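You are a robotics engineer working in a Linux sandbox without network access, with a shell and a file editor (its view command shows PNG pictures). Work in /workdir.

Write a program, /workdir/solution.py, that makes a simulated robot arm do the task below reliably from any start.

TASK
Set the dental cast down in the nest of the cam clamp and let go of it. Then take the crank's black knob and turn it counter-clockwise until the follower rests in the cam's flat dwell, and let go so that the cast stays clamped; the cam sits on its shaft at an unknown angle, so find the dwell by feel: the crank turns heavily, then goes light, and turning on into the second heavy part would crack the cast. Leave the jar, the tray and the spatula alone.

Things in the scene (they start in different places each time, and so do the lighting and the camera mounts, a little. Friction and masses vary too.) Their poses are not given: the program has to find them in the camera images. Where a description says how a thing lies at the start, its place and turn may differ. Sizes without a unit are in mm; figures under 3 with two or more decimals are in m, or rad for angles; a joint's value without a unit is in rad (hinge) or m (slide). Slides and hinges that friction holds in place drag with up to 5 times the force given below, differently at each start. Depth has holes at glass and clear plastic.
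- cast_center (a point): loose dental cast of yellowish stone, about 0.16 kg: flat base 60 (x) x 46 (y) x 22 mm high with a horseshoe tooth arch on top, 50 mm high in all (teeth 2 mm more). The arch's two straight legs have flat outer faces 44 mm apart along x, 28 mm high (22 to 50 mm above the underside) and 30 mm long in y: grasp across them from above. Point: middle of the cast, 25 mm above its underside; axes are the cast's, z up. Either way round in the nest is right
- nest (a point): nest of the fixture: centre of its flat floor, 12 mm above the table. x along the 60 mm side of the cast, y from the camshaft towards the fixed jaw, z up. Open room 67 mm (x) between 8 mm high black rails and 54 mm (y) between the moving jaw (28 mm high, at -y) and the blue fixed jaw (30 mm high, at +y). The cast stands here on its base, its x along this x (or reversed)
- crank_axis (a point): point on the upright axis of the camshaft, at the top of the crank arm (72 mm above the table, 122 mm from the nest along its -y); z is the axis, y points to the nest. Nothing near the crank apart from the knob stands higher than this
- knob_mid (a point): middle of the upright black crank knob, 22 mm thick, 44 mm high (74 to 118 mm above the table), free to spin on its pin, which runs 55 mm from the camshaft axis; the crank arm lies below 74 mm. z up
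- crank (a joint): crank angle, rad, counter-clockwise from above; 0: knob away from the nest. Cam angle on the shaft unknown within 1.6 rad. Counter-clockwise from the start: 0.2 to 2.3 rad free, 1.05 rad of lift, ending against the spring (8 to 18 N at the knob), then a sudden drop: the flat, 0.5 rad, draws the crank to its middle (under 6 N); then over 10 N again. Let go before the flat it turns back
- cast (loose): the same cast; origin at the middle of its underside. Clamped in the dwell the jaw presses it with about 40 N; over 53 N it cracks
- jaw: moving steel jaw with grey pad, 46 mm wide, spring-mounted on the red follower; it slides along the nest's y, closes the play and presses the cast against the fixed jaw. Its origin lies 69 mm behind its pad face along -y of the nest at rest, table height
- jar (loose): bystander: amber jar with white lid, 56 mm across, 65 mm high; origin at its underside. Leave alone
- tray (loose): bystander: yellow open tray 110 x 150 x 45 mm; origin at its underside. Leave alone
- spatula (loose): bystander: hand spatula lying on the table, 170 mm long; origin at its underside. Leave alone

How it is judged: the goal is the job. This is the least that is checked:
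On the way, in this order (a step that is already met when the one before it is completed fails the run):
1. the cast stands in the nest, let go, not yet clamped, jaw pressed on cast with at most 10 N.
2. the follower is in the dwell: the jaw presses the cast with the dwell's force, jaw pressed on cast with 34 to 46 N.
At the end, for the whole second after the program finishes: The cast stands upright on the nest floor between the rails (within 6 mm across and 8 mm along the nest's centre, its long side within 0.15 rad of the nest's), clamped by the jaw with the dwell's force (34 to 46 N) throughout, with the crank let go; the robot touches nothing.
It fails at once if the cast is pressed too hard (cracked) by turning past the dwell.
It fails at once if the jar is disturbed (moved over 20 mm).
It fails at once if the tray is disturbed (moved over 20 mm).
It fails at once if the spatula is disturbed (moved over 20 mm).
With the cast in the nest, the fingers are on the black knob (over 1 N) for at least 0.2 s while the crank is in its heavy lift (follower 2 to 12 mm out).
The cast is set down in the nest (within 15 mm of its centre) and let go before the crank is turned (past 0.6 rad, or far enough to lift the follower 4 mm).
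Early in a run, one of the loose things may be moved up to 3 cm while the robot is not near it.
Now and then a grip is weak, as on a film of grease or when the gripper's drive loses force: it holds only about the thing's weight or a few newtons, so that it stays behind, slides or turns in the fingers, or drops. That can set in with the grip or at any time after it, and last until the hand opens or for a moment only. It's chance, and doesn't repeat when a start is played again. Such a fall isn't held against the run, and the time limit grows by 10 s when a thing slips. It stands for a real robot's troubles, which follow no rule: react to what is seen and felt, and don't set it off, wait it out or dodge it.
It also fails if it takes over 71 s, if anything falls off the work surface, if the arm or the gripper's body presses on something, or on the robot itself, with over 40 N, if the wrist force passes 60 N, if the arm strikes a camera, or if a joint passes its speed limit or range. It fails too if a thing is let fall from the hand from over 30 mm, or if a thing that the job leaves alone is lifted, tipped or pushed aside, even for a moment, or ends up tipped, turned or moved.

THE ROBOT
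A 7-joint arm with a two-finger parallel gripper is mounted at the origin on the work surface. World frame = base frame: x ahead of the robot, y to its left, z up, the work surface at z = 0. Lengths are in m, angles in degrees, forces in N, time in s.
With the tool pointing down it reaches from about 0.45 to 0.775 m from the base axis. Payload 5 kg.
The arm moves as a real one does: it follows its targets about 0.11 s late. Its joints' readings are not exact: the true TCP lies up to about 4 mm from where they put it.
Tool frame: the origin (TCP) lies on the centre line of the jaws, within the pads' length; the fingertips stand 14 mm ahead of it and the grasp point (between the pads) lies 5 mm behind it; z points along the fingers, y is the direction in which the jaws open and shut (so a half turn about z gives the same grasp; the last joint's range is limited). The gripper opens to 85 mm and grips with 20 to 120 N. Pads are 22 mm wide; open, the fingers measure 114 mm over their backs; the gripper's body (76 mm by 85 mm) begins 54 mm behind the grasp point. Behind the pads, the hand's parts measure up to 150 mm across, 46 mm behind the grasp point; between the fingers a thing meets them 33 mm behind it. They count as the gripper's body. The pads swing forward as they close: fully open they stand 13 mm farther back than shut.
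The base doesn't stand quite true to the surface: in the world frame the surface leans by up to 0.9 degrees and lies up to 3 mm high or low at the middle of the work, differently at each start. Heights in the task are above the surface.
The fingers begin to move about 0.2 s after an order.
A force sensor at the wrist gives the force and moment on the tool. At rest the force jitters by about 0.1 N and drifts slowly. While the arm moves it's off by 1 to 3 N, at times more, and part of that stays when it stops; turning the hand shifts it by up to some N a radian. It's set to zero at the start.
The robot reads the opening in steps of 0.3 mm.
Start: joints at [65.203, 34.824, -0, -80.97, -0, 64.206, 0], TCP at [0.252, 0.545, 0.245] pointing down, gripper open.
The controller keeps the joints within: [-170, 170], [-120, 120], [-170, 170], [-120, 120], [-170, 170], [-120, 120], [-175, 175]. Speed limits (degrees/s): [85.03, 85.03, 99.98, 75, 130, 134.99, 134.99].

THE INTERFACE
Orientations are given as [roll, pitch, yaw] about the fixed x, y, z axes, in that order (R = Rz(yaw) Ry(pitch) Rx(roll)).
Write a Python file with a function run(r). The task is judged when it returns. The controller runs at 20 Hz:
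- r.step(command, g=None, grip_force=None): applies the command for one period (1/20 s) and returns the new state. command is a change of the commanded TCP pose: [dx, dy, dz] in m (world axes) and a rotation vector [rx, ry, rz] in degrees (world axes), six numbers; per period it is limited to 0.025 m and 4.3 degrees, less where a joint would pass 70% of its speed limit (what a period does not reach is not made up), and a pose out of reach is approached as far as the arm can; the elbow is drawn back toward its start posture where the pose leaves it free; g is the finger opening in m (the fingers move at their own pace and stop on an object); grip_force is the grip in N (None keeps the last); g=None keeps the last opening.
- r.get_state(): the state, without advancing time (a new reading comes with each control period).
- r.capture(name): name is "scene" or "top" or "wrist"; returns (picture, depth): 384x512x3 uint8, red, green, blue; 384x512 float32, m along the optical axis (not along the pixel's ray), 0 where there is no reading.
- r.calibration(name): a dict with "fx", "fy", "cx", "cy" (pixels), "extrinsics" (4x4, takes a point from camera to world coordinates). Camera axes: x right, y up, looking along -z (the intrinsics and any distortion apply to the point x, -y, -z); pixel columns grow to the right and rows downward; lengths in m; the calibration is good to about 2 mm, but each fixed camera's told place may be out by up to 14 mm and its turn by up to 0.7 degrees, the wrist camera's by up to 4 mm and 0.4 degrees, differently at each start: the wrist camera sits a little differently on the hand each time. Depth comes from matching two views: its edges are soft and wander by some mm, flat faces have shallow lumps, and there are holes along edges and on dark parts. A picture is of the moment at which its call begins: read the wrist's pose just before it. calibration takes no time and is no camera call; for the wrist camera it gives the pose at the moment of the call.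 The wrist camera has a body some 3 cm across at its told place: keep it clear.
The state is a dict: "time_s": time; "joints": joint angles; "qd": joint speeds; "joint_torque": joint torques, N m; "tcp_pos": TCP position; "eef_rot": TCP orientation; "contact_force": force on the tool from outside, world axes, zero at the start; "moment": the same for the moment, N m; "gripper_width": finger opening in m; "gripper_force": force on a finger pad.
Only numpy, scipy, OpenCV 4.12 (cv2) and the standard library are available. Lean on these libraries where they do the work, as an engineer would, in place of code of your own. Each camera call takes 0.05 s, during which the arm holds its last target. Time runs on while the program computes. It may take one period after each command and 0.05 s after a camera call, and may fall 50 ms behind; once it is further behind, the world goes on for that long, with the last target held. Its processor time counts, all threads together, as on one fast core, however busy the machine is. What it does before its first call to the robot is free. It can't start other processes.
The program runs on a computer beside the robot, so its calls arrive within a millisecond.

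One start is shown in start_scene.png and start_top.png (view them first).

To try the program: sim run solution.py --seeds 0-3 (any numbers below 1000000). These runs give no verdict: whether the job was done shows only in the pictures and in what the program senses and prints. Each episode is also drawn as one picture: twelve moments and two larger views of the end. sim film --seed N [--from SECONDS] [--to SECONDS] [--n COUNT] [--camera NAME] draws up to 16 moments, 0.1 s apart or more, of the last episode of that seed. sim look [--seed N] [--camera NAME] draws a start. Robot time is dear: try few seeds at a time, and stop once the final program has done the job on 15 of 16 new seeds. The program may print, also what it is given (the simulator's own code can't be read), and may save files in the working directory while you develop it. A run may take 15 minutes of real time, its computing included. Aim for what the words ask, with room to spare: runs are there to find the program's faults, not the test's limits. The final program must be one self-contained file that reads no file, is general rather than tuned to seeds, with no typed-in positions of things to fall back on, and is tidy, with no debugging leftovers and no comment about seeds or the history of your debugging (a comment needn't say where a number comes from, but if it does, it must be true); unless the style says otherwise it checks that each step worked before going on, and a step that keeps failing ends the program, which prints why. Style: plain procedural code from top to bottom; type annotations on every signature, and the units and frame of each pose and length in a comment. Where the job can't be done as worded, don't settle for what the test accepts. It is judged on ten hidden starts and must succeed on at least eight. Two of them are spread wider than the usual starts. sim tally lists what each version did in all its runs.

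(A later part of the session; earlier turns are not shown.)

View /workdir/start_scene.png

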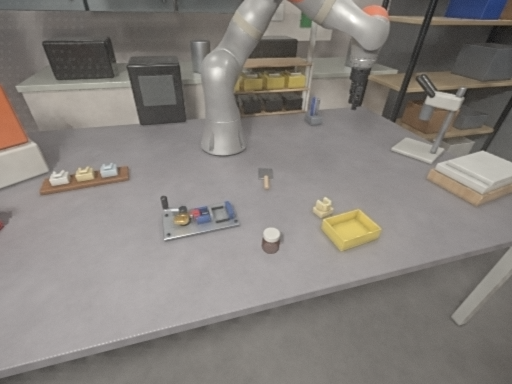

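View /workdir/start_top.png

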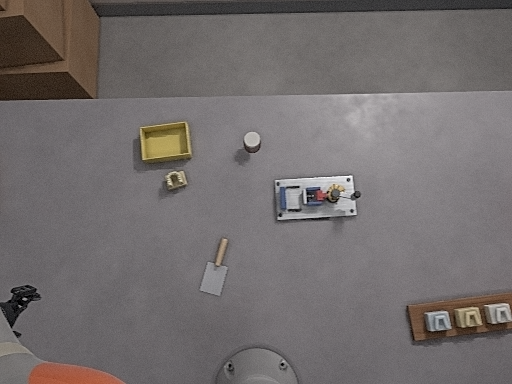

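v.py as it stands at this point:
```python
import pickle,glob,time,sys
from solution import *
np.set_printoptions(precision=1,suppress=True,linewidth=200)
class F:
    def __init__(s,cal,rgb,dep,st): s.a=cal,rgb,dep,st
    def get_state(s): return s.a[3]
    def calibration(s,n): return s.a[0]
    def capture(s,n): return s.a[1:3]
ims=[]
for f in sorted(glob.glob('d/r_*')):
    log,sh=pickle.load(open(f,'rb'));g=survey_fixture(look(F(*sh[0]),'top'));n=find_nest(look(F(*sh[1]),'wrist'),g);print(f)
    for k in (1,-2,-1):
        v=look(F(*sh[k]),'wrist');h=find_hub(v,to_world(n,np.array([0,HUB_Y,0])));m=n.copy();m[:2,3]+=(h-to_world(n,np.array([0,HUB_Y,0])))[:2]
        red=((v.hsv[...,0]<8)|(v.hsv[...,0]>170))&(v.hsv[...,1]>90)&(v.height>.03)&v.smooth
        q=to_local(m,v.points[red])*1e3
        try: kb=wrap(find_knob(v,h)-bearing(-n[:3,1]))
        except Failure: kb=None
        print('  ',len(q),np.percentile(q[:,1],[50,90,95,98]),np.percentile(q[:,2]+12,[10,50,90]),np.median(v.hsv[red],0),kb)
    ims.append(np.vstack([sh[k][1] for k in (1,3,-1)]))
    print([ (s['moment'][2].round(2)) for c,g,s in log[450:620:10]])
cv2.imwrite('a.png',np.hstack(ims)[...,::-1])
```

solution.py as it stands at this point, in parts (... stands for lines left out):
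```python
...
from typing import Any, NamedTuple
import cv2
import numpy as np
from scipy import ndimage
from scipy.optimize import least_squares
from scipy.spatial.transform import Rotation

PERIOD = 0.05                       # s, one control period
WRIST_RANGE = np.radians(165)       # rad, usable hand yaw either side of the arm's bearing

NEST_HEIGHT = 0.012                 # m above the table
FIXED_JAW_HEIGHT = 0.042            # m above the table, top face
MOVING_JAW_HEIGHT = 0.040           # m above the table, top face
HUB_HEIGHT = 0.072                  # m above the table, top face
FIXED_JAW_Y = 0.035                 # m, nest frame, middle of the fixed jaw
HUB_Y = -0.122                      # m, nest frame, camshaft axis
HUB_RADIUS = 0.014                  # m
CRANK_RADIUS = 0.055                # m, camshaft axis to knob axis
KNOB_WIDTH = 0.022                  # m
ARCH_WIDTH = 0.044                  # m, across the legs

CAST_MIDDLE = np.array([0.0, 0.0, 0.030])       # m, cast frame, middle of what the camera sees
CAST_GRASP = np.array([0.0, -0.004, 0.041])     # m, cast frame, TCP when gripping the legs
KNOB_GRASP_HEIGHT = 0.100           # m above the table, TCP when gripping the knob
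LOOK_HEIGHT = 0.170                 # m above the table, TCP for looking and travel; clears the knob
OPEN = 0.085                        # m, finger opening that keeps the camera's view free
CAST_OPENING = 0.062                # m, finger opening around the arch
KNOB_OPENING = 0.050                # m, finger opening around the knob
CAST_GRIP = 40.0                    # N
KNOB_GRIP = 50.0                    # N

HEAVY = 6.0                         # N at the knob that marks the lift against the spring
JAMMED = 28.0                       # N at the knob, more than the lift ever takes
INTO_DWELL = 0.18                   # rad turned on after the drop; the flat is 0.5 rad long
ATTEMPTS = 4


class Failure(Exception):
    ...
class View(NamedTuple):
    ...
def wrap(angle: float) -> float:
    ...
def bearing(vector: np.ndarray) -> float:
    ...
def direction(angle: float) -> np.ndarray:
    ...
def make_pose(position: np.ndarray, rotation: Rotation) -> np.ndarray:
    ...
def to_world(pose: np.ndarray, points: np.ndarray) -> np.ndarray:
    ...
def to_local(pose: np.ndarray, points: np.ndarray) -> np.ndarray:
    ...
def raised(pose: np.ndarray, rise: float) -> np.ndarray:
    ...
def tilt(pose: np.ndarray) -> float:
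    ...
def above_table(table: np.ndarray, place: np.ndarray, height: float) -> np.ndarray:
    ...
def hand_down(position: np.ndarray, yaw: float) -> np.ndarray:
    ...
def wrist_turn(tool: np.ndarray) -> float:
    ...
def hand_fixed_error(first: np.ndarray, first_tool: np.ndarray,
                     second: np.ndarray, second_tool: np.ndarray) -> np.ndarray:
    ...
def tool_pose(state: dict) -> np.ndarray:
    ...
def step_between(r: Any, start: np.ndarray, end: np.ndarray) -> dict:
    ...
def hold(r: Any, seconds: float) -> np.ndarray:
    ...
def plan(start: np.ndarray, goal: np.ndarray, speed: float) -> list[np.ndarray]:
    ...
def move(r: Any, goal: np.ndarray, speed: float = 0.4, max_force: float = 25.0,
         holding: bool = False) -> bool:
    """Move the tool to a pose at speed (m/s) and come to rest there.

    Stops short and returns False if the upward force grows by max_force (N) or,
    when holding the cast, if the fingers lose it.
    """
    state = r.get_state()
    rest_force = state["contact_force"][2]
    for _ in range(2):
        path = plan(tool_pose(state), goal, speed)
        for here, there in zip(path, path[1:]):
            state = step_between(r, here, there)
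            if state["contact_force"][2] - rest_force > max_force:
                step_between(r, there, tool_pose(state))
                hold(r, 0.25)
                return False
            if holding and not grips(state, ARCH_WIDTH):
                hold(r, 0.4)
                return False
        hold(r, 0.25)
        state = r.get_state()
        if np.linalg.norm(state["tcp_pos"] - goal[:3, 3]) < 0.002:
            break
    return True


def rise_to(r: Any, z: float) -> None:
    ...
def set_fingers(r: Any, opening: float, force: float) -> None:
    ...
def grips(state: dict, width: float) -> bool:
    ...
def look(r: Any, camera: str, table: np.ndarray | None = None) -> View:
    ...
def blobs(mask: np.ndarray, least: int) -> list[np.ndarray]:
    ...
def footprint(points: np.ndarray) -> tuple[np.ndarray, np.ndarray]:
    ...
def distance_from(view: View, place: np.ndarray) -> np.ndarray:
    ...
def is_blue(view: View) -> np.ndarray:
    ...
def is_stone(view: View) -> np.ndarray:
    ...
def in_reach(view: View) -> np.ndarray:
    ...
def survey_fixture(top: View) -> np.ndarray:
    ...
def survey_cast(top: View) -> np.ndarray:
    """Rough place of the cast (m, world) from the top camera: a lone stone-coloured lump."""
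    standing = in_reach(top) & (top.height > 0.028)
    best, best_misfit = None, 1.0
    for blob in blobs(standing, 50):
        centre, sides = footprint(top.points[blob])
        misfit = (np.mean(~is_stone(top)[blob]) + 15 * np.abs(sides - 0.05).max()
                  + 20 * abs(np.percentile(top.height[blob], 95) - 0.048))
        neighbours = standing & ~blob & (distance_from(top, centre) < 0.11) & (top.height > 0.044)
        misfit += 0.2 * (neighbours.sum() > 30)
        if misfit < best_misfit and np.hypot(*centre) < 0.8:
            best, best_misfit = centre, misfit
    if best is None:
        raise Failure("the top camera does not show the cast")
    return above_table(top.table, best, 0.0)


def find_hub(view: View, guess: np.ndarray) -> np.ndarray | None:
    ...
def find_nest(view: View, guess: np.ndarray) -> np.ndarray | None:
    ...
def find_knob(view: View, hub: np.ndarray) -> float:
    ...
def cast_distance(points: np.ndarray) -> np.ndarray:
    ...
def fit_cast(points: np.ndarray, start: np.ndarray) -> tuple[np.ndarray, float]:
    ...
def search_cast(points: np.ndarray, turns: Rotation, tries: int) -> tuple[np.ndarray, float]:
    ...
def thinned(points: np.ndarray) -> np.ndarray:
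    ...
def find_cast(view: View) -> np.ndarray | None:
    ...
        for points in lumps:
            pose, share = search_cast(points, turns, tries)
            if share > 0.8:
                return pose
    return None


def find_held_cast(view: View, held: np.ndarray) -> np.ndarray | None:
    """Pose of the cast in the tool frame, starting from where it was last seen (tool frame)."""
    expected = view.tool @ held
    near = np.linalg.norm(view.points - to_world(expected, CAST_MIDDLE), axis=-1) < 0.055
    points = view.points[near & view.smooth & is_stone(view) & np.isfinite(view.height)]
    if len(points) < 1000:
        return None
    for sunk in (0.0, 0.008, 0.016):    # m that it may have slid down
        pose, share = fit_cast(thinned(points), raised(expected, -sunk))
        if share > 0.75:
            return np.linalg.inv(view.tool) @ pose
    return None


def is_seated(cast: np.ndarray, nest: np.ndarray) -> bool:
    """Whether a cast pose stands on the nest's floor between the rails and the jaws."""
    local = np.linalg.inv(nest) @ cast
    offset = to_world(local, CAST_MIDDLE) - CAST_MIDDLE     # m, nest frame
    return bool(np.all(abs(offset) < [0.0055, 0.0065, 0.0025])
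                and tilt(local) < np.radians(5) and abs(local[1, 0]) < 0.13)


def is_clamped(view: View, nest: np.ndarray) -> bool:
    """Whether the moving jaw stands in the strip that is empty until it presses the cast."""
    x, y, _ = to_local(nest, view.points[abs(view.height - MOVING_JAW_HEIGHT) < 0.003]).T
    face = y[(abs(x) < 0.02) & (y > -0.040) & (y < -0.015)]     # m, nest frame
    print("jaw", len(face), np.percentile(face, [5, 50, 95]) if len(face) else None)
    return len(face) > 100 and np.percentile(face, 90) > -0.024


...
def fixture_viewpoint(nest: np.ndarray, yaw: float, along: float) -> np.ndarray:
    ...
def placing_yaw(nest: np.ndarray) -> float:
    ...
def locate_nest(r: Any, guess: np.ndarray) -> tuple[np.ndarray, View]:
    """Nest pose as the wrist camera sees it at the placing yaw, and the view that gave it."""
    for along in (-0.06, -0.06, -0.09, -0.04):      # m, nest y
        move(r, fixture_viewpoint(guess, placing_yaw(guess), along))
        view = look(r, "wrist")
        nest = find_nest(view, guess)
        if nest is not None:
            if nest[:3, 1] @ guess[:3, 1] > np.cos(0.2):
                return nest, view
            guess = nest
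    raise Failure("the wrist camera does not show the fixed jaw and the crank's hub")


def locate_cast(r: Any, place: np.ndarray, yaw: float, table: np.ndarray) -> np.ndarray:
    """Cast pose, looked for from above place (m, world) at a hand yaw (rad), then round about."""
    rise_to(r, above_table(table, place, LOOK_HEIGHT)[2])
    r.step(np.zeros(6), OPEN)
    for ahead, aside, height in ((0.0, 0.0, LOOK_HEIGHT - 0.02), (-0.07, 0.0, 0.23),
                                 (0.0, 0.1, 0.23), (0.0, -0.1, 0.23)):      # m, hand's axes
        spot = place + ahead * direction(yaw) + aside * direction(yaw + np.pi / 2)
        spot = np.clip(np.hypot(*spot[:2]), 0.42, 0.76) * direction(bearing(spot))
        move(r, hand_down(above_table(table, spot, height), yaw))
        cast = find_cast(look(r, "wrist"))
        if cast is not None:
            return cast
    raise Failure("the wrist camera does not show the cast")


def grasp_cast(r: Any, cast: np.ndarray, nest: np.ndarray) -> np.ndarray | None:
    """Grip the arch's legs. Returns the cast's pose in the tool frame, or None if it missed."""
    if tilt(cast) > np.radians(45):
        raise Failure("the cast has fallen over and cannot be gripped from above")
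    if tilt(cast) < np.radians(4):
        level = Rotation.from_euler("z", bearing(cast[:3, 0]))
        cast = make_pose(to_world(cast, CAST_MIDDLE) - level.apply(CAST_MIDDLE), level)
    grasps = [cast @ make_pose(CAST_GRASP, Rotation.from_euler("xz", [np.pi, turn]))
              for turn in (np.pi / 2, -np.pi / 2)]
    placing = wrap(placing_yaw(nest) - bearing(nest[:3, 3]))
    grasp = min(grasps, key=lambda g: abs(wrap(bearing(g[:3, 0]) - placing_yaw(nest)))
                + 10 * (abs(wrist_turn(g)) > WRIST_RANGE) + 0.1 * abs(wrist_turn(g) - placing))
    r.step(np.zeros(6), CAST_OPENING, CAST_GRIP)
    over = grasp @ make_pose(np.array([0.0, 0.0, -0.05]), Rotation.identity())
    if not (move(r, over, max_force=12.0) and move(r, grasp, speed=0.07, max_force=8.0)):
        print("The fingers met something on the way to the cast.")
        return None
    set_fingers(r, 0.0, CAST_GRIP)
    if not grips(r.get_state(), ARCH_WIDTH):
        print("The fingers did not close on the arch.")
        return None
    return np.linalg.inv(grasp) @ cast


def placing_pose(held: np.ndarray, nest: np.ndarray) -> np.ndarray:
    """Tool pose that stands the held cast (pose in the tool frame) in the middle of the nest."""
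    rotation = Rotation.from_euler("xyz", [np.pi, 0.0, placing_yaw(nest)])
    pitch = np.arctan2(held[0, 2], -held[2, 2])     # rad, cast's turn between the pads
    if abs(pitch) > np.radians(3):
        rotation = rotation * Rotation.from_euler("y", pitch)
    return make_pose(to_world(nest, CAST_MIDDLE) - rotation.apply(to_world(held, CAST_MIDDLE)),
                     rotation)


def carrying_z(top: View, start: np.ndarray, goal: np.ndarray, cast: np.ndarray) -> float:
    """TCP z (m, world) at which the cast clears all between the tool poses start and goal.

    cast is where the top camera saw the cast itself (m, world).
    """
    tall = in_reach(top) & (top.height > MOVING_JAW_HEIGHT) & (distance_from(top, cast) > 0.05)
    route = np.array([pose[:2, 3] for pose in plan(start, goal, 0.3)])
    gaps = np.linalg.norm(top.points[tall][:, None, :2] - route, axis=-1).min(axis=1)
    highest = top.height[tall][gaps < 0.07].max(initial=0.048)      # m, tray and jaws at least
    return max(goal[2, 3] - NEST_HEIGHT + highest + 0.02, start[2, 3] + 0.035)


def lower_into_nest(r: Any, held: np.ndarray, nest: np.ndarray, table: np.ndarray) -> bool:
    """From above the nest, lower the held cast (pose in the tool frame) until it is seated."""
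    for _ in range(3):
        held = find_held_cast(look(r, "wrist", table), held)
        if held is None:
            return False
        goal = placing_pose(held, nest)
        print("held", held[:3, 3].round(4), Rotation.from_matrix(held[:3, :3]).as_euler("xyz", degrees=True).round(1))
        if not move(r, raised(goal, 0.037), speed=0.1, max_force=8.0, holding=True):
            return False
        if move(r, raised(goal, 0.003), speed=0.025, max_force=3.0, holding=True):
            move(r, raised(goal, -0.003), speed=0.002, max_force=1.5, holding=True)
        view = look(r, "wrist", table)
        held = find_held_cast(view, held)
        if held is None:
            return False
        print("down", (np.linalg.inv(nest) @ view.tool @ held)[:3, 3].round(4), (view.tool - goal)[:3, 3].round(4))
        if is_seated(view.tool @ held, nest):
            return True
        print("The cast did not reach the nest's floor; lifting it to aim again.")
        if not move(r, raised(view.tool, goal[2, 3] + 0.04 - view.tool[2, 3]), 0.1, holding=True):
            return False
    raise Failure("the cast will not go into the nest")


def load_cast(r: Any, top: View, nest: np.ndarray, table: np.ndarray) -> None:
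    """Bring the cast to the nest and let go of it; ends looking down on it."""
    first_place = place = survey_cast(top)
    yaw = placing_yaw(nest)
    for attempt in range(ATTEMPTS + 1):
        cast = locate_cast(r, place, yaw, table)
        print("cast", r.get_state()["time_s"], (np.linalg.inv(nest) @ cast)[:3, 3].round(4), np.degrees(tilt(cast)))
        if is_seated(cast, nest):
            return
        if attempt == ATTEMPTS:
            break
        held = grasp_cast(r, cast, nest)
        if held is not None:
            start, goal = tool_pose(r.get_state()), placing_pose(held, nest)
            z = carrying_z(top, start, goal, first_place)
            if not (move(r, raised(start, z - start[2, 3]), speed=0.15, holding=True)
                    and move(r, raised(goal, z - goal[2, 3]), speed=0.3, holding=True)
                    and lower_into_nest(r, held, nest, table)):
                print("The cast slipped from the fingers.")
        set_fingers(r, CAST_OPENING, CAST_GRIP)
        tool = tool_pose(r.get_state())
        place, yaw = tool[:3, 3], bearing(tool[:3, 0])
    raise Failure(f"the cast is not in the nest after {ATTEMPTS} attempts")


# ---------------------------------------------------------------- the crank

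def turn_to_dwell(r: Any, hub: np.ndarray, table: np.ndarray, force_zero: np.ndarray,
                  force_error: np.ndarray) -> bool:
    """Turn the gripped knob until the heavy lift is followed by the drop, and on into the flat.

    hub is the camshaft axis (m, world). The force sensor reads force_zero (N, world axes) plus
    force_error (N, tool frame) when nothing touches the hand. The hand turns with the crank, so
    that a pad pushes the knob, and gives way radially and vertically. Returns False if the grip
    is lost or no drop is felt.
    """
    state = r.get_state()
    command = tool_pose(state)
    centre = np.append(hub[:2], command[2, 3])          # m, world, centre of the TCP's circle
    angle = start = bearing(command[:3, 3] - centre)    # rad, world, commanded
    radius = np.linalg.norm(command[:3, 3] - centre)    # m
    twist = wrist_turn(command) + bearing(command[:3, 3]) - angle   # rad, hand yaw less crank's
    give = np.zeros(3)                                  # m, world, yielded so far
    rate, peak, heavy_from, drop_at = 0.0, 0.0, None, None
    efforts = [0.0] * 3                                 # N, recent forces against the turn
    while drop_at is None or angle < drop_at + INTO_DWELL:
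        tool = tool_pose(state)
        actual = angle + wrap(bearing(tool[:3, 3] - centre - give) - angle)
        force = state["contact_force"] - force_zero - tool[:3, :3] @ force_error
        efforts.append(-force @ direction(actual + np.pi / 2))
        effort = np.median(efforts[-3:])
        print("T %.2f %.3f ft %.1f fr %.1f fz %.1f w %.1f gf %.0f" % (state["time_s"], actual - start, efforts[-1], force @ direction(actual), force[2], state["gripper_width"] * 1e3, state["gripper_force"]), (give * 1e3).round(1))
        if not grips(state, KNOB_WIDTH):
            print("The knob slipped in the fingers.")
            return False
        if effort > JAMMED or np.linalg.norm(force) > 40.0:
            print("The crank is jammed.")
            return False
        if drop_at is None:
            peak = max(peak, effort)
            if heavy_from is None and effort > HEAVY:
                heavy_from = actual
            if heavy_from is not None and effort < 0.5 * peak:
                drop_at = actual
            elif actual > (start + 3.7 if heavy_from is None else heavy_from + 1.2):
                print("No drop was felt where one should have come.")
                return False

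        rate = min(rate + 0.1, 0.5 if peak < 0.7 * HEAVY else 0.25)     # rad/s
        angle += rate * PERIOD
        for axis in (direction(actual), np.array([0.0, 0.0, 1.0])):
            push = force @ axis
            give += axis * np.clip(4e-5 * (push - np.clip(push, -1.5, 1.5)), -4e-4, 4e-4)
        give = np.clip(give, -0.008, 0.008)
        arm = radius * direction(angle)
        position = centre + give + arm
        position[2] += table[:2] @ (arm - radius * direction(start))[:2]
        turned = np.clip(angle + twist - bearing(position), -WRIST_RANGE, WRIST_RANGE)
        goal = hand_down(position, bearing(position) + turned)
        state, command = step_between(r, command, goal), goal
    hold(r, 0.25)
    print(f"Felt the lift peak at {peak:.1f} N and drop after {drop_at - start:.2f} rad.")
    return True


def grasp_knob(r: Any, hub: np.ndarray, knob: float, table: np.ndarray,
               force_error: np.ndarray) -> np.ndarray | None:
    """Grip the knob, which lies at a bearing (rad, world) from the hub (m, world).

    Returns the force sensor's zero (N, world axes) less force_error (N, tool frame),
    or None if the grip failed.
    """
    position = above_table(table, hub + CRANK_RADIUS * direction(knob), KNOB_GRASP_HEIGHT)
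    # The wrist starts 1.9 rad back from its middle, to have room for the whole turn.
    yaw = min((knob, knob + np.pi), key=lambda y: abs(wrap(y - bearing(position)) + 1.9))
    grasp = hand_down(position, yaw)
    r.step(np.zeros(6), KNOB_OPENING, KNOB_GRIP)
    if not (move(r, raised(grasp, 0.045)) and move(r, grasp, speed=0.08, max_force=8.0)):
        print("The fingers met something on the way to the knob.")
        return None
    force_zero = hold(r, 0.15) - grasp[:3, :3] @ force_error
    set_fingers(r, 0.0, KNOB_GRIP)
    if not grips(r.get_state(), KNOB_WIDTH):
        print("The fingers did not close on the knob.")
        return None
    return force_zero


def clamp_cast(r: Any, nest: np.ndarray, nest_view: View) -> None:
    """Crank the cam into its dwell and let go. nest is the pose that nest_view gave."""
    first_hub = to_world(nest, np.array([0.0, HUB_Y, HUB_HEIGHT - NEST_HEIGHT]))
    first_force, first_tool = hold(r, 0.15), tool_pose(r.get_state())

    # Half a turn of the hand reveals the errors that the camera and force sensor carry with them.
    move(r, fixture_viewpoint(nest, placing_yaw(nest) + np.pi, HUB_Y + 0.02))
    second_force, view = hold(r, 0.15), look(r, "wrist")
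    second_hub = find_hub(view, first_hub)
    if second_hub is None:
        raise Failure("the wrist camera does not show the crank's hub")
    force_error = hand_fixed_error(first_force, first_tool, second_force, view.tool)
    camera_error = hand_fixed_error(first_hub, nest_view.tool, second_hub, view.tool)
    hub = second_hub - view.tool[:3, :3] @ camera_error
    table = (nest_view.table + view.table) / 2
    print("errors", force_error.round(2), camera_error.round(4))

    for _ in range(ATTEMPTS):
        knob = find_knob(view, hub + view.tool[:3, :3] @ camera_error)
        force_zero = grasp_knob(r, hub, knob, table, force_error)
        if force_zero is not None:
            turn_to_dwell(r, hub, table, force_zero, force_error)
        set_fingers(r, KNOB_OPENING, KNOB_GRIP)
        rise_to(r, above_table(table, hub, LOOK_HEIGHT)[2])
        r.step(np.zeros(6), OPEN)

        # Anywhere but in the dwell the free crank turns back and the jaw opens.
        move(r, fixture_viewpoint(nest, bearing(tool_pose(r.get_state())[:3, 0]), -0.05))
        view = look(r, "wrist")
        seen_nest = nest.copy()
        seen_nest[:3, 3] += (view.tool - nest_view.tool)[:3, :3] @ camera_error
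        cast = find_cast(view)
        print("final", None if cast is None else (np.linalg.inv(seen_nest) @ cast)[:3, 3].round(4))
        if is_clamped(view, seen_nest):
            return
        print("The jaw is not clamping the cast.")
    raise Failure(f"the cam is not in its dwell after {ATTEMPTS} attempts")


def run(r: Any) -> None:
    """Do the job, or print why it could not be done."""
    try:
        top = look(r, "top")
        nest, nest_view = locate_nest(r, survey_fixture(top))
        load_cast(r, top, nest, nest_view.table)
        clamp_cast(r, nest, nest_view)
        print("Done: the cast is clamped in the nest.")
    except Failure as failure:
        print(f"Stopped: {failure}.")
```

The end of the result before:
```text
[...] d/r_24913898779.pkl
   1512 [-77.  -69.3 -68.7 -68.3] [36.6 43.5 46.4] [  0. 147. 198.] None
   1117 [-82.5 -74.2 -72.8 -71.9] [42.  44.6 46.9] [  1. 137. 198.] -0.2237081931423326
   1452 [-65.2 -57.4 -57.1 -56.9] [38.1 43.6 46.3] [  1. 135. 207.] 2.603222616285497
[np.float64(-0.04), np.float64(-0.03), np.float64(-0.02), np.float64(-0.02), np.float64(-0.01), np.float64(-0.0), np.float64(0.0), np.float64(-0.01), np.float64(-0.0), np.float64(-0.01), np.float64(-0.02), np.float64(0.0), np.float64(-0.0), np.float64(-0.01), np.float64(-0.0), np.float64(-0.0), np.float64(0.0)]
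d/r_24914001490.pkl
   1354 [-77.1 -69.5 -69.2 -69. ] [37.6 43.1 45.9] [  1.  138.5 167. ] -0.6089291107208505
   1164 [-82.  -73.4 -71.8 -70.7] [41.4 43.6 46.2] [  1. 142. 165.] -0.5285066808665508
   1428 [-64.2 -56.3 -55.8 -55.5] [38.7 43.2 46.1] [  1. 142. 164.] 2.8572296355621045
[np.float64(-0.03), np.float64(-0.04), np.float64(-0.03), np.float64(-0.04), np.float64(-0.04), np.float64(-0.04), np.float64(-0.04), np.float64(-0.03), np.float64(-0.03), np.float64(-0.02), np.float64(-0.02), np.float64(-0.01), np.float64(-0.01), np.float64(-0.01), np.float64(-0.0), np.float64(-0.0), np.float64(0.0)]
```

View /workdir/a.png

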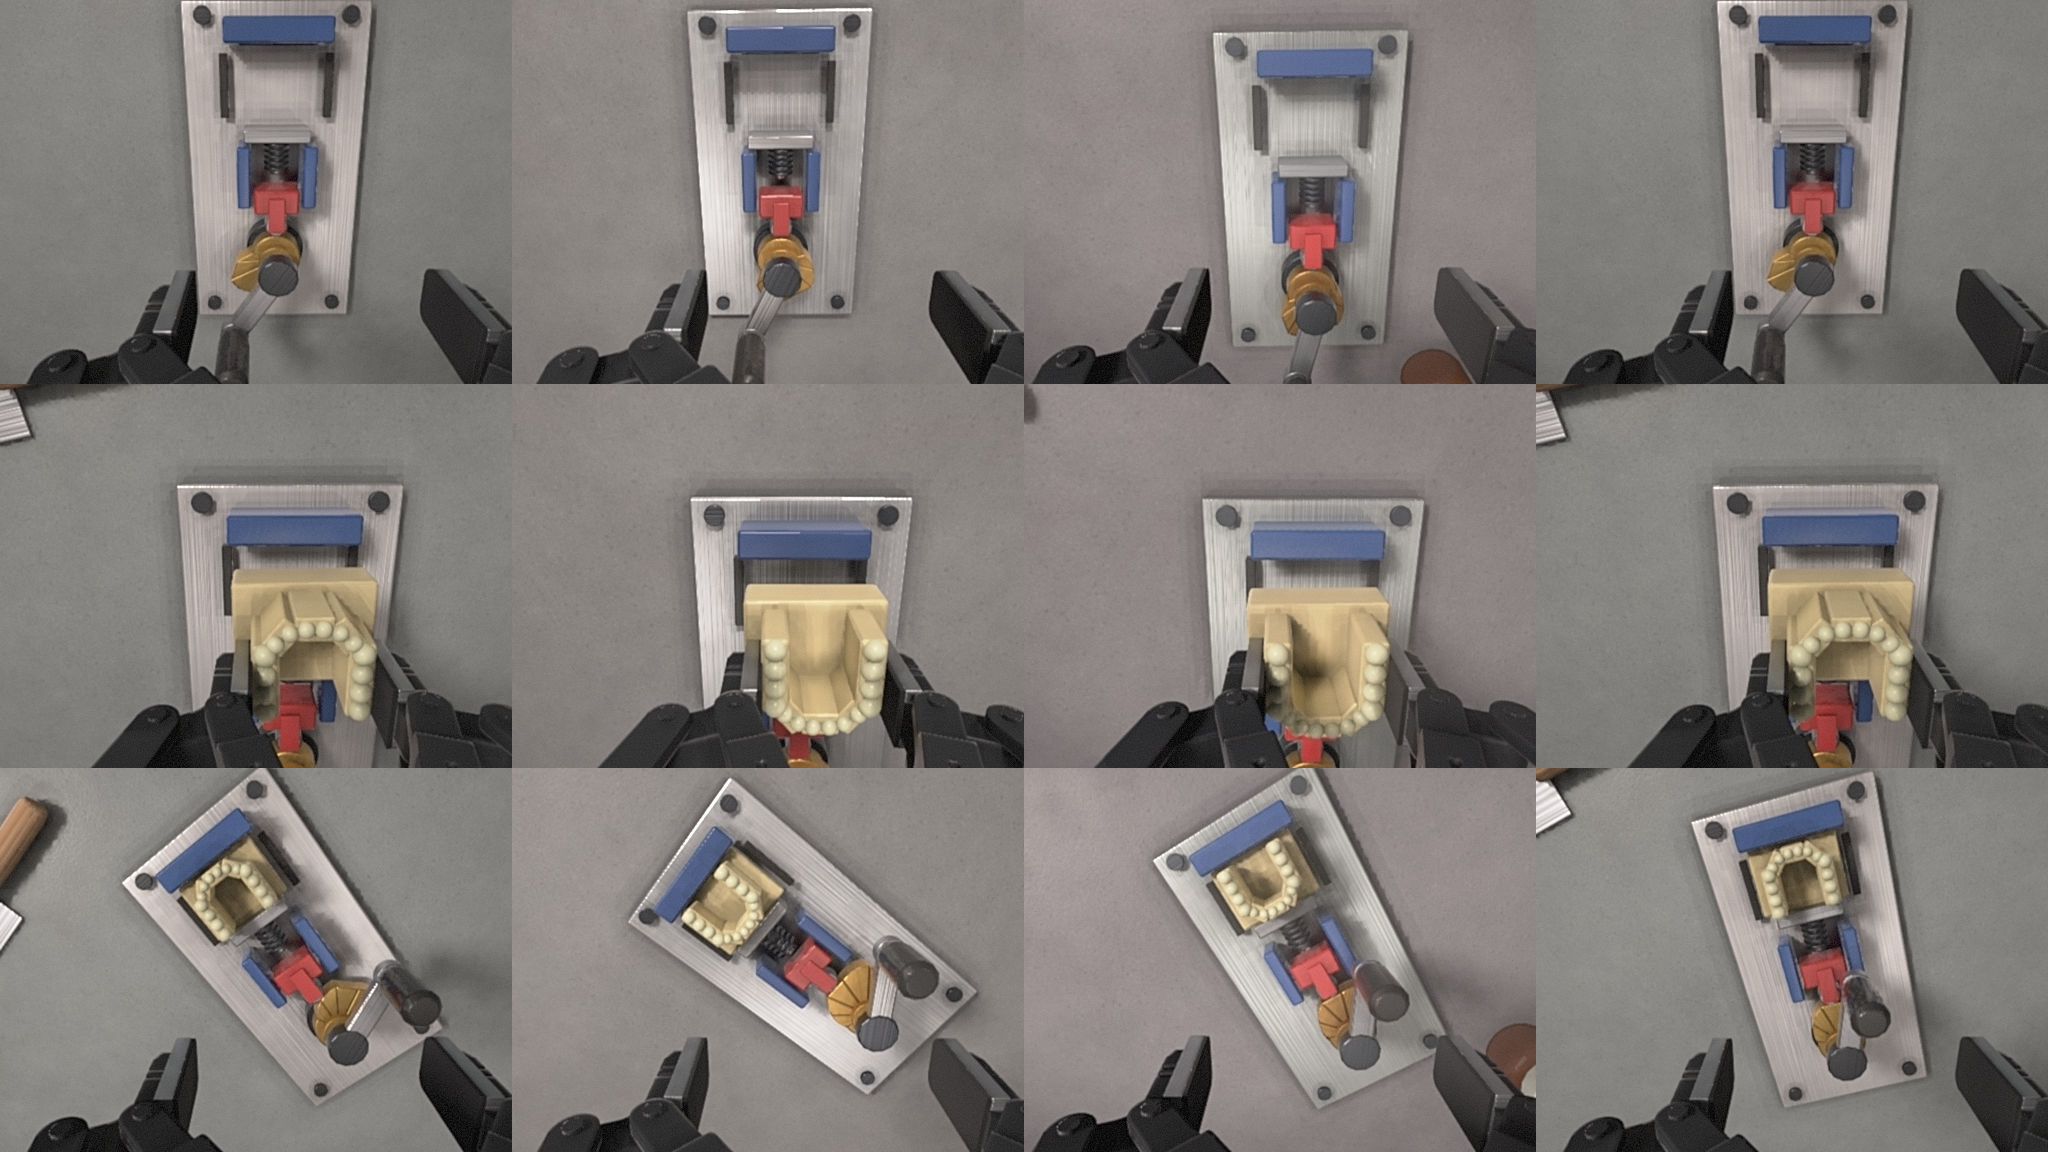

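```bash
cd /workdir; python3 - <<'E'
s=open('solution.py').read()
def rep(a,b):
    global s
    assert s.count(a)==1,a
    s=s.replace(a,b)
def cut(a,b,new):
    global s
    i=s.index(a); j=s.index(b,i) if b else len(s)
    s=s[:i]+new+s[j:]
rep("MOVING_JAW_HEIGHT = 0.040           # m above the table, top face\n","")
rep("top.height > MOVING_JAW_HEIGHT","top.height > FIXED_JAW_HEIGHT")
rep("LOOK_HEIGHT = 0.170 ","LOOK_HEIGHT = 0.175 ")
rep("CAST_GRIP = 40.0                    # N\n","CAST_GRIP = 22.0                    # N\n")
cut("HEAVY = 6.0","ATTEMPTS",'''HEAVY = 5.5                         # N at the knob, over the free drag, when the spring bears
DROP = 8.0                          # N, least fall of the force at the knob that marks the flat
JAMMED = 36.0                       # N at the knob, more than the lift ever takes
HEAVY_SPAN = 0.75                   # rad from where the spring bears to the middle of the flat
INTO_DWELL = 0.18                   # rad turned on after the drop is felt; the flat is 0.5 rad
CLAMPED_LIFT = 0.0102               # m of follower travel: 8 mm closes the play, the dwell is 12
''')
rep('''            if holding and not grips(state, ARCH_WIDTH):''','''            if holding and state["gripper_width"] < ARCH_WIDTH / 2:''')
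cut("def find_held_cast","def is_seated",'''def stone_in_hand(view: View) -> np.ndarray:
    """Stone-coloured points (m, world) between the fingers and just beyond their tips."""
    grip = to_world(view.tool, np.array([0.0, 0.0, 0.012]))
    near = np.linalg.norm(view.points - grip, axis=-1) < 0.06
    return view.points[near & view.smooth & is_stone(view) & np.isfinite(view.height)]


def find_held_cast(view: View, held: np.ndarray) -> np.ndarray | None:
    """Pose of the cast in the tool frame, starting from where it was last seen (tool frame)."""
    points = stone_in_hand(view)
    if len(points) < 1000:
        return None
    for swing in (0.0, 0.35, -0.35):        # rad that it may have turned between the pads
        for sunk in (0.0, 0.012):           # m that it may have slid down
            slip = make_pose(np.array([0.0, 0.0, sunk]), Rotation.from_euler("y", swing))
            pose, share = fit_cast(thinned(points), view.tool @ slip @ held)
            if share > 0.75:
                return np.linalg.inv(view.tool) @ pose
    return None


''')
cut("def is_clamped","# ------",'''def follower_front(view: View, nest: np.ndarray) -> float:
    """Place (m, nest y) of the red follower's front face; nest is the pose in this view."""
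    hue, saturation = view.hsv[..., 0], view.hsv[..., 1]
    red = ((hue < 8) | (hue > 170)) & (saturation > 90) & (abs(view.height - 0.04) < 0.01)
    x, y, _ = to_local(nest, view.points[red & view.smooth]).T
    y = y[(abs(x) < 0.02) & (y > HUB_Y) & (y < -0.04)]
    if len(y) < 100:
        raise Failure("the wrist camera does not show the follower")
    return float(np.percentile(y, 95))


def fingers_fit(view: View, cast: np.ndarray, grasp: np.ndarray, opening: float) -> bool:
    """Whether nothing beside the cast stands in the way of the fingers, opened (m), at a grasp."""
    points = view.points[view.smooth & (view.height > 0.004) & (view.height < 0.122)]
    x, y, z = to_local(grasp, points[cast_distance(to_local(cast, points)) > 5.0]).T
    backs = opening / 2 + np.interp(z, [-0.05, -0.02, 0.014], [0.045, 0.022, 0.016])    # m, tool y
    return np.sum((abs(x) < 0.016) & (z < 0.015) & (abs(y) > opening / 2) & (abs(y) < backs)) < 25


''')
rep("(-0.06, -0.06, -0.09, -0.04)","(-0.045, -0.045, -0.08, -0.02)")
cut("def locate_cast","    rise_to",'''def locate_cast(r: Any, place: np.ndarray, yaw: float,
                table: np.ndarray) -> tuple[np.ndarray, View]:
    """Cast pose and the view that gave it.

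    Looks from above place (m, world) at a hand yaw (rad, world), then round about.
    """
''')
rep('''        cast = find_cast(look(r, "wrist"))
        if cast is not None:
            return cast
''','''        view = look(r, "wrist")
        cast = find_cast(view)
        if cast is not None:
            return cast, view
''')
cut("def grasp_cast","def placing_pose",'''def grasp_cast(r: Any, view: View, cast: np.ndarray, nest: np.ndarray) -> np.ndarray | None:
    """Grip the arch's legs. Returns the cast's pose in the tool frame, or None if it missed."""
    if tilt(cast) > np.radians(45):
        raise Failure("the cast has fallen over and cannot be gripped from above")
    if tilt(cast) < np.radians(4):
        level = Rotation.from_euler("z", bearing(cast[:3, 0]))
        cast = make_pose(to_world(cast, CAST_MIDDLE) - level.apply(CAST_MIDDLE), level)
    either_way = [cast @ make_pose(CAST_GRASP, Rotation.from_euler("xz", [np.pi, turn]))
                  for turn in (np.pi / 2, -np.pi / 2)]
    deepest = min((pose for pose in either_way if abs(wrist_turn(pose)) < WRIST_RANGE),
                  key=lambda pose: abs(wrap(bearing(pose[:3, 0]) - placing_yaw(nest))))
    for opening, higher in ((CAST_OPENING, 0.0), (0.054, 0.0), (0.054, 0.008), (0.054, 0.014)):  # m
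        grasp = backed_off(deepest, higher)
        if fingers_fit(view, cast, grasp, opening):
            break
    else:
        raise Failure("there is no room for the fingers beside the cast")

    r.step(np.zeros(6), opening, CAST_GRIP)
    if not (move(r, backed_off(grasp, 0.045), max_force=12.0)
            and move(r, grasp, speed=0.06, max_force=8.0)):
        print("The fingers met something on the way to the cast.")
        return None
    set_fingers(r, 0.0, CAST_GRIP)
    if not grips(r.get_state(), ARCH_WIDTH):
        print("The fingers did not close on the arch.")
        return None
    return np.linalg.inv(grasp) @ cast


''')
rep('''def tilt(''','''def backed_off(tool: np.ndarray, distance: float) -> np.ndarray:
    """The tool pose drawn back along its fingers by a distance (m)."""
    return tool @ make_pose(np.array([0.0, 0.0, -distance]), Rotation.identity())


def tilt(''')
cut("def lower_into_nest",None,'''def lower_into_nest(r: Any, held: np.ndarray, nest: np.ndarray, table: np.ndarray) -> bool:
    """From above the nest, lower the held cast (pose in the tool frame) until it is seated.

    Aims afresh at each stage, because the cast may have slid or turned in the fingers.
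    The arm is stiff, so it creeps over the last millimetres.
    """
    stages = (((0.036, 0.08, 8.0), (0.008, 0.035, 4.0)),    # m above the floor, m/s, N allowed
              ((0.002, 0.012, 3.0), (-0.003, 0.002, 1.5)))
    for stage in stages:
        held = find_held_cast(look(r, "wrist", table), held)
        if held is None:
            return False
        goal = placing_pose(held, nest)
        if tilt(goal) < np.radians(150):
            return False
        if not all(move(r, raised(goal, gap), speed, force, holding=True)
                   for gap, speed, force in stage):
            break
    view = look(r, "wrist", table)
    held = find_held_cast(view, held)
    return held is not None and is_seated(view.tool @ held, nest)


def carry_to_nest(r: Any, top: View, first_place: np.ndarray, held: np.ndarray,
                  nest: np.ndarray, table: np.ndarray) -> None:
    """Take the gripped cast (pose in the tool frame) to the nest, leaving it safe to let go of.

    first_place is where the top camera saw the cast (m, world).
    """
    start, goal = tool_pose(r.get_state()), placing_pose(held, nest)
    z = carrying_z(top, start, goal, first_place)
    over_start, over_goal = raised(start, z - start[2, 3]), raised(goal, z - goal[2, 3])
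    if (move(r, over_start, speed=0.15, holding=True)
            and move(r, over_goal, speed=0.3, holding=True)
            and lower_into_nest(r, held, nest, table)):
        return
    if (r.get_state()["gripper_width"] < ARCH_WIDTH / 2
            or len(stone_in_hand(look(r, "wrist", table))) < 1000):
        print("The cast slipped out of the fingers.")
        return
    print("The cast does not sit right; putting it back to grip it afresh.")
    rise_to(r, z)
    for pose, speed, force in ((over_start, 0.3, 8.0), (raised(start, 0.025), 0.06, 4.0),
                               (start, 0.007, 2.5)):        # m/s, N
        if not move(r, pose, speed, force, holding=True):
            return


def load_cast(r: Any, top: View, nest: np.ndarray, table: np.ndarray) -> None:
    """Bring the cast to the nest and let go of it; ends looking down on it."""
    first_place = survey_cast(top)
    cast, view = locate_cast(r, first_place, placing_yaw(nest), table)
    for _ in range(ATTEMPTS):
        held = grasp_cast(r, view, cast, nest)
        if held is not None:
            carry_to_nest(r, top, first_place, held, nest, table)
        set_fingers(r, 0.056, CAST_GRIP)    # m, just clear of the arch
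        tool = tool_pose(r.get_state())
        cast, view = locate_cast(r, tool[:3, 3], bearing(tool[:3, 0]), table)
        if is_seated(cast, nest):
            print("The cast stands in the nest.")
            return
    raise Failure(f"the cast is not in the nest after {ATTEMPTS} attempts")


# ---------------------------------------------------------------- the crank

def grasp_knob(r: Any, hub: np.ndarray, knob: float, table: np.ndarray,
               force_error: np.ndarray) -> np.ndarray | None:
    """Grip the knob, which lies at a bearing (rad, world) from the hub (m, world).

    Returns the force sensor's zero (N, world axes) less force_error (N, tool frame),
    or None if the grip failed.
    """
    position = above_table(table, hub + CRANK_RADIUS * direction(knob), KNOB_GRASP_HEIGHT)
    # The wrist starts well back from its middle, to have room for the turn.
    yaw = min((knob, knob + np.pi), key=lambda y: abs(wrap(y - bearing(position)) + 1.2))
    grasp = hand_down(position, yaw)
    r.step(np.zeros(6), KNOB_OPENING, KNOB_GRIP)
    if not (move(r, raised(grasp, 0.045)) and move(r, grasp, speed=0.08, max_force=8.0)):
        print("The fingers met something on the way to the knob.")
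        return None
    force_zero = hold(r, 0.15) - grasp[:3, :3] @ force_error
    set_fingers(r, 0.0, KNOB_GRIP)
    if not grips(r.get_state(), KNOB_WIDTH):
        print("The fingers did not close on the knob.")
        return None
    return force_zero


def turn_to_dwell(r: Any, hub: np.ndarray, table: np.ndarray, force_zero: np.ndarray,
                  force_error: np.ndarray) -> bool:
    """Turn the gripped knob until the heavy lift is followed by the drop, and on into the flat.

    hub is the camshaft axis (m, world). The force sensor reads force_zero (N, world axes) plus
    force_error (N, tool frame) when nothing touches the hand. The hand turns with the crank, so
    that a pad pushes the knob, and gives way radially and vertically. Stops early if the grip is
    lost or the crank jams. Returns whether the heavy part was reached.
    """
    state = r.get_state()
    width = state["gripper_width"]                      # m
    command = tool_pose(state)
    centre = np.append(hub[:2], command[2, 3])          # m, world, centre of the TCP's circle
    radius = np.linalg.norm(command[:3, 3] - centre)    # m
    angle = start = bearing(command[:3, 3] - centre)    # rad, world, crank as commanded
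    start_yaw = wrist_turn(command) + bearing(command[:3, 3])       # rad, world
    stop = start + 3.5                                  # rad, world, beyond the latest drop
    give = np.zeros(3)                                  # m, world, yielded so far
    efforts: list[float] = []                           # N against the turn, one per period
    rate, level, heavy, dropped = 0.0, 0.0, False, False            # rad/s, N
    while angle < stop:
        tool = tool_pose(state)
        actual = angle + wrap(bearing(tool[:3, 3] - centre - give) - angle)     # rad, world
        force = state["contact_force"] - force_zero - tool[:3, :3] @ force_error
        efforts.append(-force @ direction(actual + np.pi / 2))
        effort = np.median(efforts[-3:])
        if abs(state["gripper_width"] - width) > 0.003:
            print("The knob slipped in the fingers.")
            break
        if effort > JAMMED or np.linalg.norm(force) > 45.0:
            print("The crank is jammed.")
            break

        # The lift's force ripples, so the drop is judged against its highest running mean.
        free_drag = min(np.median(efforts[3:10]), 8.0) if len(efforts) > 5 else 8.0     # N
        level = max(level, np.mean(efforts[-6:]))
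        if not heavy and effort > free_drag + HEAVY:
            heavy, stop = True, actual + HEAVY_SPAN
        if heavy and not dropped and effort < min(level - DROP, 0.4 * level):
            dropped, stop = True, actual + INTO_DWELL
            print(f"The crank went light after {actual - start:.2f} rad, "
                  f"from {level:.0f} N to {effort:.0f} N.")

        rate = min(rate + 0.1, 0.25 if heavy else 0.5)
        angle += rate * PERIOD
        for axis in (direction(actual), np.array([0.0, 0.0, 1.0])):
            excess = force @ axis - np.clip(force @ axis, -1.5, 1.5)    # N
            give = np.clip(give + 1.5e-5 * excess * axis, -0.008, 0.008)
        position = centre + give + radius * direction(angle)
        position[2] += radius * table[:2] @ (direction(angle) - direction(start))[:2]
        turned = np.clip(start_yaw + angle - start - bearing(position), -WRIST_RANGE, WRIST_RANGE)
        goal = hand_down(position, bearing(position) + turned)
        state, command = step_between(r, command, goal), goal
    hold(r, 0.2)
    return heavy


def is_clamped(r: Any, nest: np.ndarray, follower_rest: float) -> bool:
    """Look whether the follower has stayed out, as it does only in the dwell, with the cast seated.

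    follower_rest is the place of the follower's front (m, nest y) before the crank was turned.
    """
    nest, view = locate_nest(r, nest)
    lift = follower_front(view, nest) - follower_rest       # m
    print(f"With the crank let go, the follower stands {1e3 * lift:.1f} mm out.")
    cast = find_cast(view)
    if cast is None or not is_seated(cast, nest):
        raise Failure("the cast is no longer seen seated in the nest")
    return lift > CLAMPED_LIFT


def clamp_cast(r: Any, nest: np.ndarray, nest_view: View) -> None:
    """Crank the cam into its dwell and let go. nest is the pose that nest_view gave."""
    follower_rest = follower_front(nest_view, nest)
    first_hub = to_world(nest, np.array([0.0, HUB_Y, HUB_HEIGHT - NEST_HEIGHT]))
    first_force, first_tool = hold(r, 0.15), tool_pose(r.get_state())

    # Half a turn of the hand reveals the errors that the camera and force sensor carry with them.
    rise_to(r, above_table(nest_view.table, first_hub, LOOK_HEIGHT - 0.02)[2])
    move(r, fixture_viewpoint(nest, placing_yaw(nest) + np.pi, HUB_Y))
    second_force, view = hold(r, 0.15), look(r, "wrist")
    second_hub = find_hub(view, first_hub)
    if second_hub is None:
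        raise Failure("the wrist camera does not show the crank's hub")
    force_error = hand_fixed_error(first_force, first_tool, second_force, view.tool)
    camera_error = hand_fixed_error(first_hub, nest_view.tool, second_hub, view.tool)
    hub = second_hub - view.tool[:3, :3] @ camera_error
    table = (nest_view.table + view.table) / 2

    for _ in range(ATTEMPTS):
        knob = find_knob(view, hub + view.tool[:3, :3] @ camera_error)
        force_zero = grasp_knob(r, hub, knob, table, force_error)
        lifted = force_zero is not None and turn_to_dwell(r, hub, table, force_zero, force_error)
        set_fingers(r, KNOB_OPENING, KNOB_GRIP)
        yaw = bearing(tool_pose(r.get_state())[:3, 0])
        rise_to(r, above_table(table, hub, LOOK_HEIGHT - 0.02)[2])
        r.step(np.zeros(6), OPEN)
        if lifted and is_clamped(r, nest, follower_rest):
            return
        move(r, fixture_viewpoint(nest, yaw, HUB_Y))
        view = look(r, "wrist")
    raise Failure(f"the cam is not in its dwell after {ATTEMPTS} attempts")


def run(r: Any) -> None:
    """Do the job, or print why it could not be done."""
    try:
        top = look(r, "top")
        nest, nest_view = locate_nest(r, survey_fixture(top))
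        load_cast(r, top, nest, nest_view.table)
        clamp_cast(r, nest, nest_view)
        print("Done: the cast is clamped in the nest.")
    except Failure as failure:
        print(f"Stopped: {failure}.")
''')
open('solution.py','w').write(s)
E
cat > v.py <<'E'
import pickle,glob
src=open('solution.py').read().replace("        if misfit < best_misfit","        print('   ',centre.round(2),sides.round(3),round(misfit,2))\n        if misfit < best_misfit")
exec(src)
class F:
    def __init__(s,cal,rgb,dep,st): s.a=cal,rgb,dep,st
    def get_state(s): return s.a[3]
    def calibration(s,n): return s.a[0]
    def capture(s,n): return s.a[1:3]
for f in sorted(glob.glob('d/start_*')):
    d=pickle.load(open(f,'rb'));print(survey_cast(look(F(*d['top'],d['s']),'top')))
E
python3 v.py; cat solution.py rec_tail.py > dev.py; sim run dev.py --seeds 3-10
```

```text
    [ 0.43 -0.26] [0.063 0.173] 3.47
    [ 0.2  -0.53] [0.059 0.074] 1.71
    [ 0.21 -0.62] [0.055 0.073] 0.76
    [ 0.22 -0.71] [0.054 0.072] 1.57
    [ 0.79 -0.01] [0.049 0.056] 1.48
    [ 0.47 -0.11] [0.023 0.071] 1.53
    [0.54 0.29] [0.039 0.047] 0.18
    [0.77 0.29] [0.012 0.084] 1.19
    [0.68 0.32] [0.029 0.067] 0.83
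[0.53654259 0.28597638 0.01084241]
    [ 0.45 -0.17] [0.071 0.156] 3.18
    [ 0.21 -0.73] [0.059 0.075] 1.62
    [ 0.19 -0.55] [0.059 0.073] 1.72
    [ 0.2  -0.64] [0.054 0.077] 0.82
    [ 0.82 -0.14] [0.053 0.062] 1.61
    [0.36 0.24] [0.044 0.051] 0.13
    [ 0.44 -0.03] [0.017 0.071] 1.58
[ 0.36026546  0.24494931 -0.00529879]
    [ 0.66 -0.08] [0.065 0.158] 3.36
    [ 0.19 -0.61] [0.057 0.076] 0.82
    [ 0.2 -0.7] [0.056 0.073] 1.58
    [ 0.18 -0.52] [0.057 0.067] 1.65
    [ 0.8  -0.18] [0.053 0.053] 1.41
    [0.5  0.17] [0.042 0.057] 0.15
    [0.76 0.34] [0.059 0.129] 1.67
    [0.62 0.05] [0.021 0.067] 1.5
    [0.66 0.33] [0.036 0.102] 1.19
[ 0.49931747  0.16651236 -0.00936045]
    [ 0.21 -0.71] [0.063 0.077] 1.53
    [ 0.19 -0.53] [0.065 0.073] 1.6
    [ 0.46 -0.14] [0.06  0.159] 3.36
    [ 0.2  -0.62] [0.056 0.079] 0.84
    [ 0.83 -0.  ] [0.05  0.065] 1.62
    [0.61 0.3 ] [0.051 0.052] 0.09
    [0.51 0.  ] [0.016 0.071] 1.63
    [0.79 0.17] [0.016 0.07 ] 0.84
[0.60824126 0.30461752 0.00778197]
    [ 0.61 -0.25] [0.056 0.165] 3.39
    [ 0.19 -0.62] [0.061 0.076] 0.79
    [ 0.2 -0.7] [0.059 0.073] 1.58
    [ 0.19 -0.53] [0.056 0.071] 1.66
    [0.78 0.  ] [0.048 0.059] 1.56
    [0.56 0.28] [0.043 0.045] 0.15
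    [ 0.63 -0.1 ] [0.019 0.069] 1.58
[ 0.56148255  0.28191981 -0.00117347]
    [ 0.5  -0.15] [0.057 0.164] 3.22
    [ 0.18 -0.53] [0.063 0.083] 1.84
    [ 0.18 -0.62] [0.06  0.074] 0.77
    [ 0.2  -0.71] [0.059 0.074] 1.59
    [ 0.82 -0.07] [0.047 0.062] 1.62
    [0.53 0.31] [0.045 0.051] 0.12
    [ 0.53 -0.01] [0.019 0.076] 1.57
    [0.81 0.32] [0.036 0.055] 0.76
[ 0.53152162  0.30748186 -0.00764659]
seed 3: ran (33.29 s, 0.24 s of it while the program computed)
  peaks (forces smoothed over 0.04 s; joint_speed as a share of its limit): {'wrist_N': 22.66, 'joint_speed': 0.53}
  printed:
    d/r_25108573818.pkl
    The cast stands in the nest.
    The crank went light after 1.81 rad, from 20 N to 5 N.
    With the crank let go, the follower stands 13.3 mm out.
    Done: the cast is clamped in the nest.
seed 4: ran (32.23 s, 0.23 s of it while the program computed)
  peaks (forces smoothed over 0.04 s; joint_speed as a share of its limit): {'wrist_N': 20.44, 'joint_speed': 0.51}
  printed:
    d/r_25109973138.pkl
    The cast stands in the nest.
    The crank went light after 1.52 rad, from 20 N to 1 N.
    With the crank let go, the follower stands 13.0 mm out.
    Done: the cast is clamped in the nest.
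seed 5: ran (35.13 s, 0.57 s of it while the program computed)
  peaks (forces smoothed over 0.04 s; joint_speed as a share of its limit): {'wrist_N': 20.97, 'joint_speed': 0.53}
  printed:
    d/r_25109013868.pkl
    The cast stands in the nest.
    The crank went light after 2.63 rad, from 20 N to 6 N.
    With the crank let go, the follower stands 12.4 mm out.
    Stopped: the cast is no longer seen seated in the nest.
seed 6: ran (37.13 s, 1.43 s of it while the program computed)
  peaks (forces smoothed over 0.04 s; joint_speed as a share of its limit): {'wrist_N': 24.36, 'joint_speed': 0.51}
  printed:
    d/r_25110607869.pkl
    The cast stands in the nest.
    The crank went light after 2.91 rad, from 23 N to 1 N.
    With the crank let go, the follower stands 12.7 mm out.
    Stopped: the cast is no longer seen seated in the nest.
seed 7: ran (35.28 s, 0.53 s of it while the program computed)
  peaks (forces smoothed over 0.04 s; joint_speed as a share of its limit): {'wrist_N': 22.92, 'joint_speed': 0.53}
  printed:
    d/r_25188906891.pkl
    The cast stands in the nest.
    The crank went light after 2.95 rad, from 22 N to 8 N.
    With the crank let go, the follower stands 13.1 mm out.
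    Stopped: the cast is no longer seen seated in the nest.
seed 8: ran (33.57 s, 0.47 s of it while the program computed)
  peaks (forces smoothed over 0.04 s; joint_speed as a share of its limit): {'wrist_N': 19.51, 'joint_speed': 0.52}
  printed:
    d/r_25194810873.pkl
    The cast stands in the nest.
    The crank went light after 2.75 rad, from 18 N to -4 N.
    With the crank let go, the follower stands 13.0 mm out.
    Done: the cast is clamped in the nest.
seed 9: ran (37.17 s, 1.47 s of it while the program computed)
  peaks (forces smoothed over 0.04 s; joint_speed as a share of its limit): {'wrist_N': 23.7, 'joint_speed': 0.53}
  printed:
    d/r_25195962206.pkl
    The cast stands in the nest.
    The crank went light after 2.00 rad, from 20 N to 7 N.
    With the crank let go, the follower stands 11.8 mm out.
    Stopped: the cast is no longer seen seated in the nest.
seed 10: ran (34.19 s, 0.69 s of it while the program computed)
  peaks (forces smoothed over 0.04 s; joint_speed as a share of its limit): {'wrist_N': 21.21, 'joint_speed': 0.53}
  printed:
    d/r_25211935024.pkl
    The cast stands in the nest.
    The crank went light after 1.89 rad, from 20 N to 7 N.
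    With the crank let go, the follower stands 13.4 mm out.
    Stopped: the cast is no longer seen seated in the nest.
seed 3 drawn, picture: /workdir/pics/film_23_3.png
seed 4 drawn, picture: /workdir/pics/film_23_4.png
seed 5 drawn, picture: /workdir/pics/film_23_5.png
seed 6 drawn, picture: /workdir/pics/film_23_6.png
seed 7 drawn, picture: /workdir/pics/film_23_7.png
seed 8 drawn, picture: /workdir/pics/film_23_8.png
seed 9 drawn, picture: /workdir/pics/film_23_9.png
seed 10 drawn, picture: /workdir/pics/film_23_10.png
8 run
```

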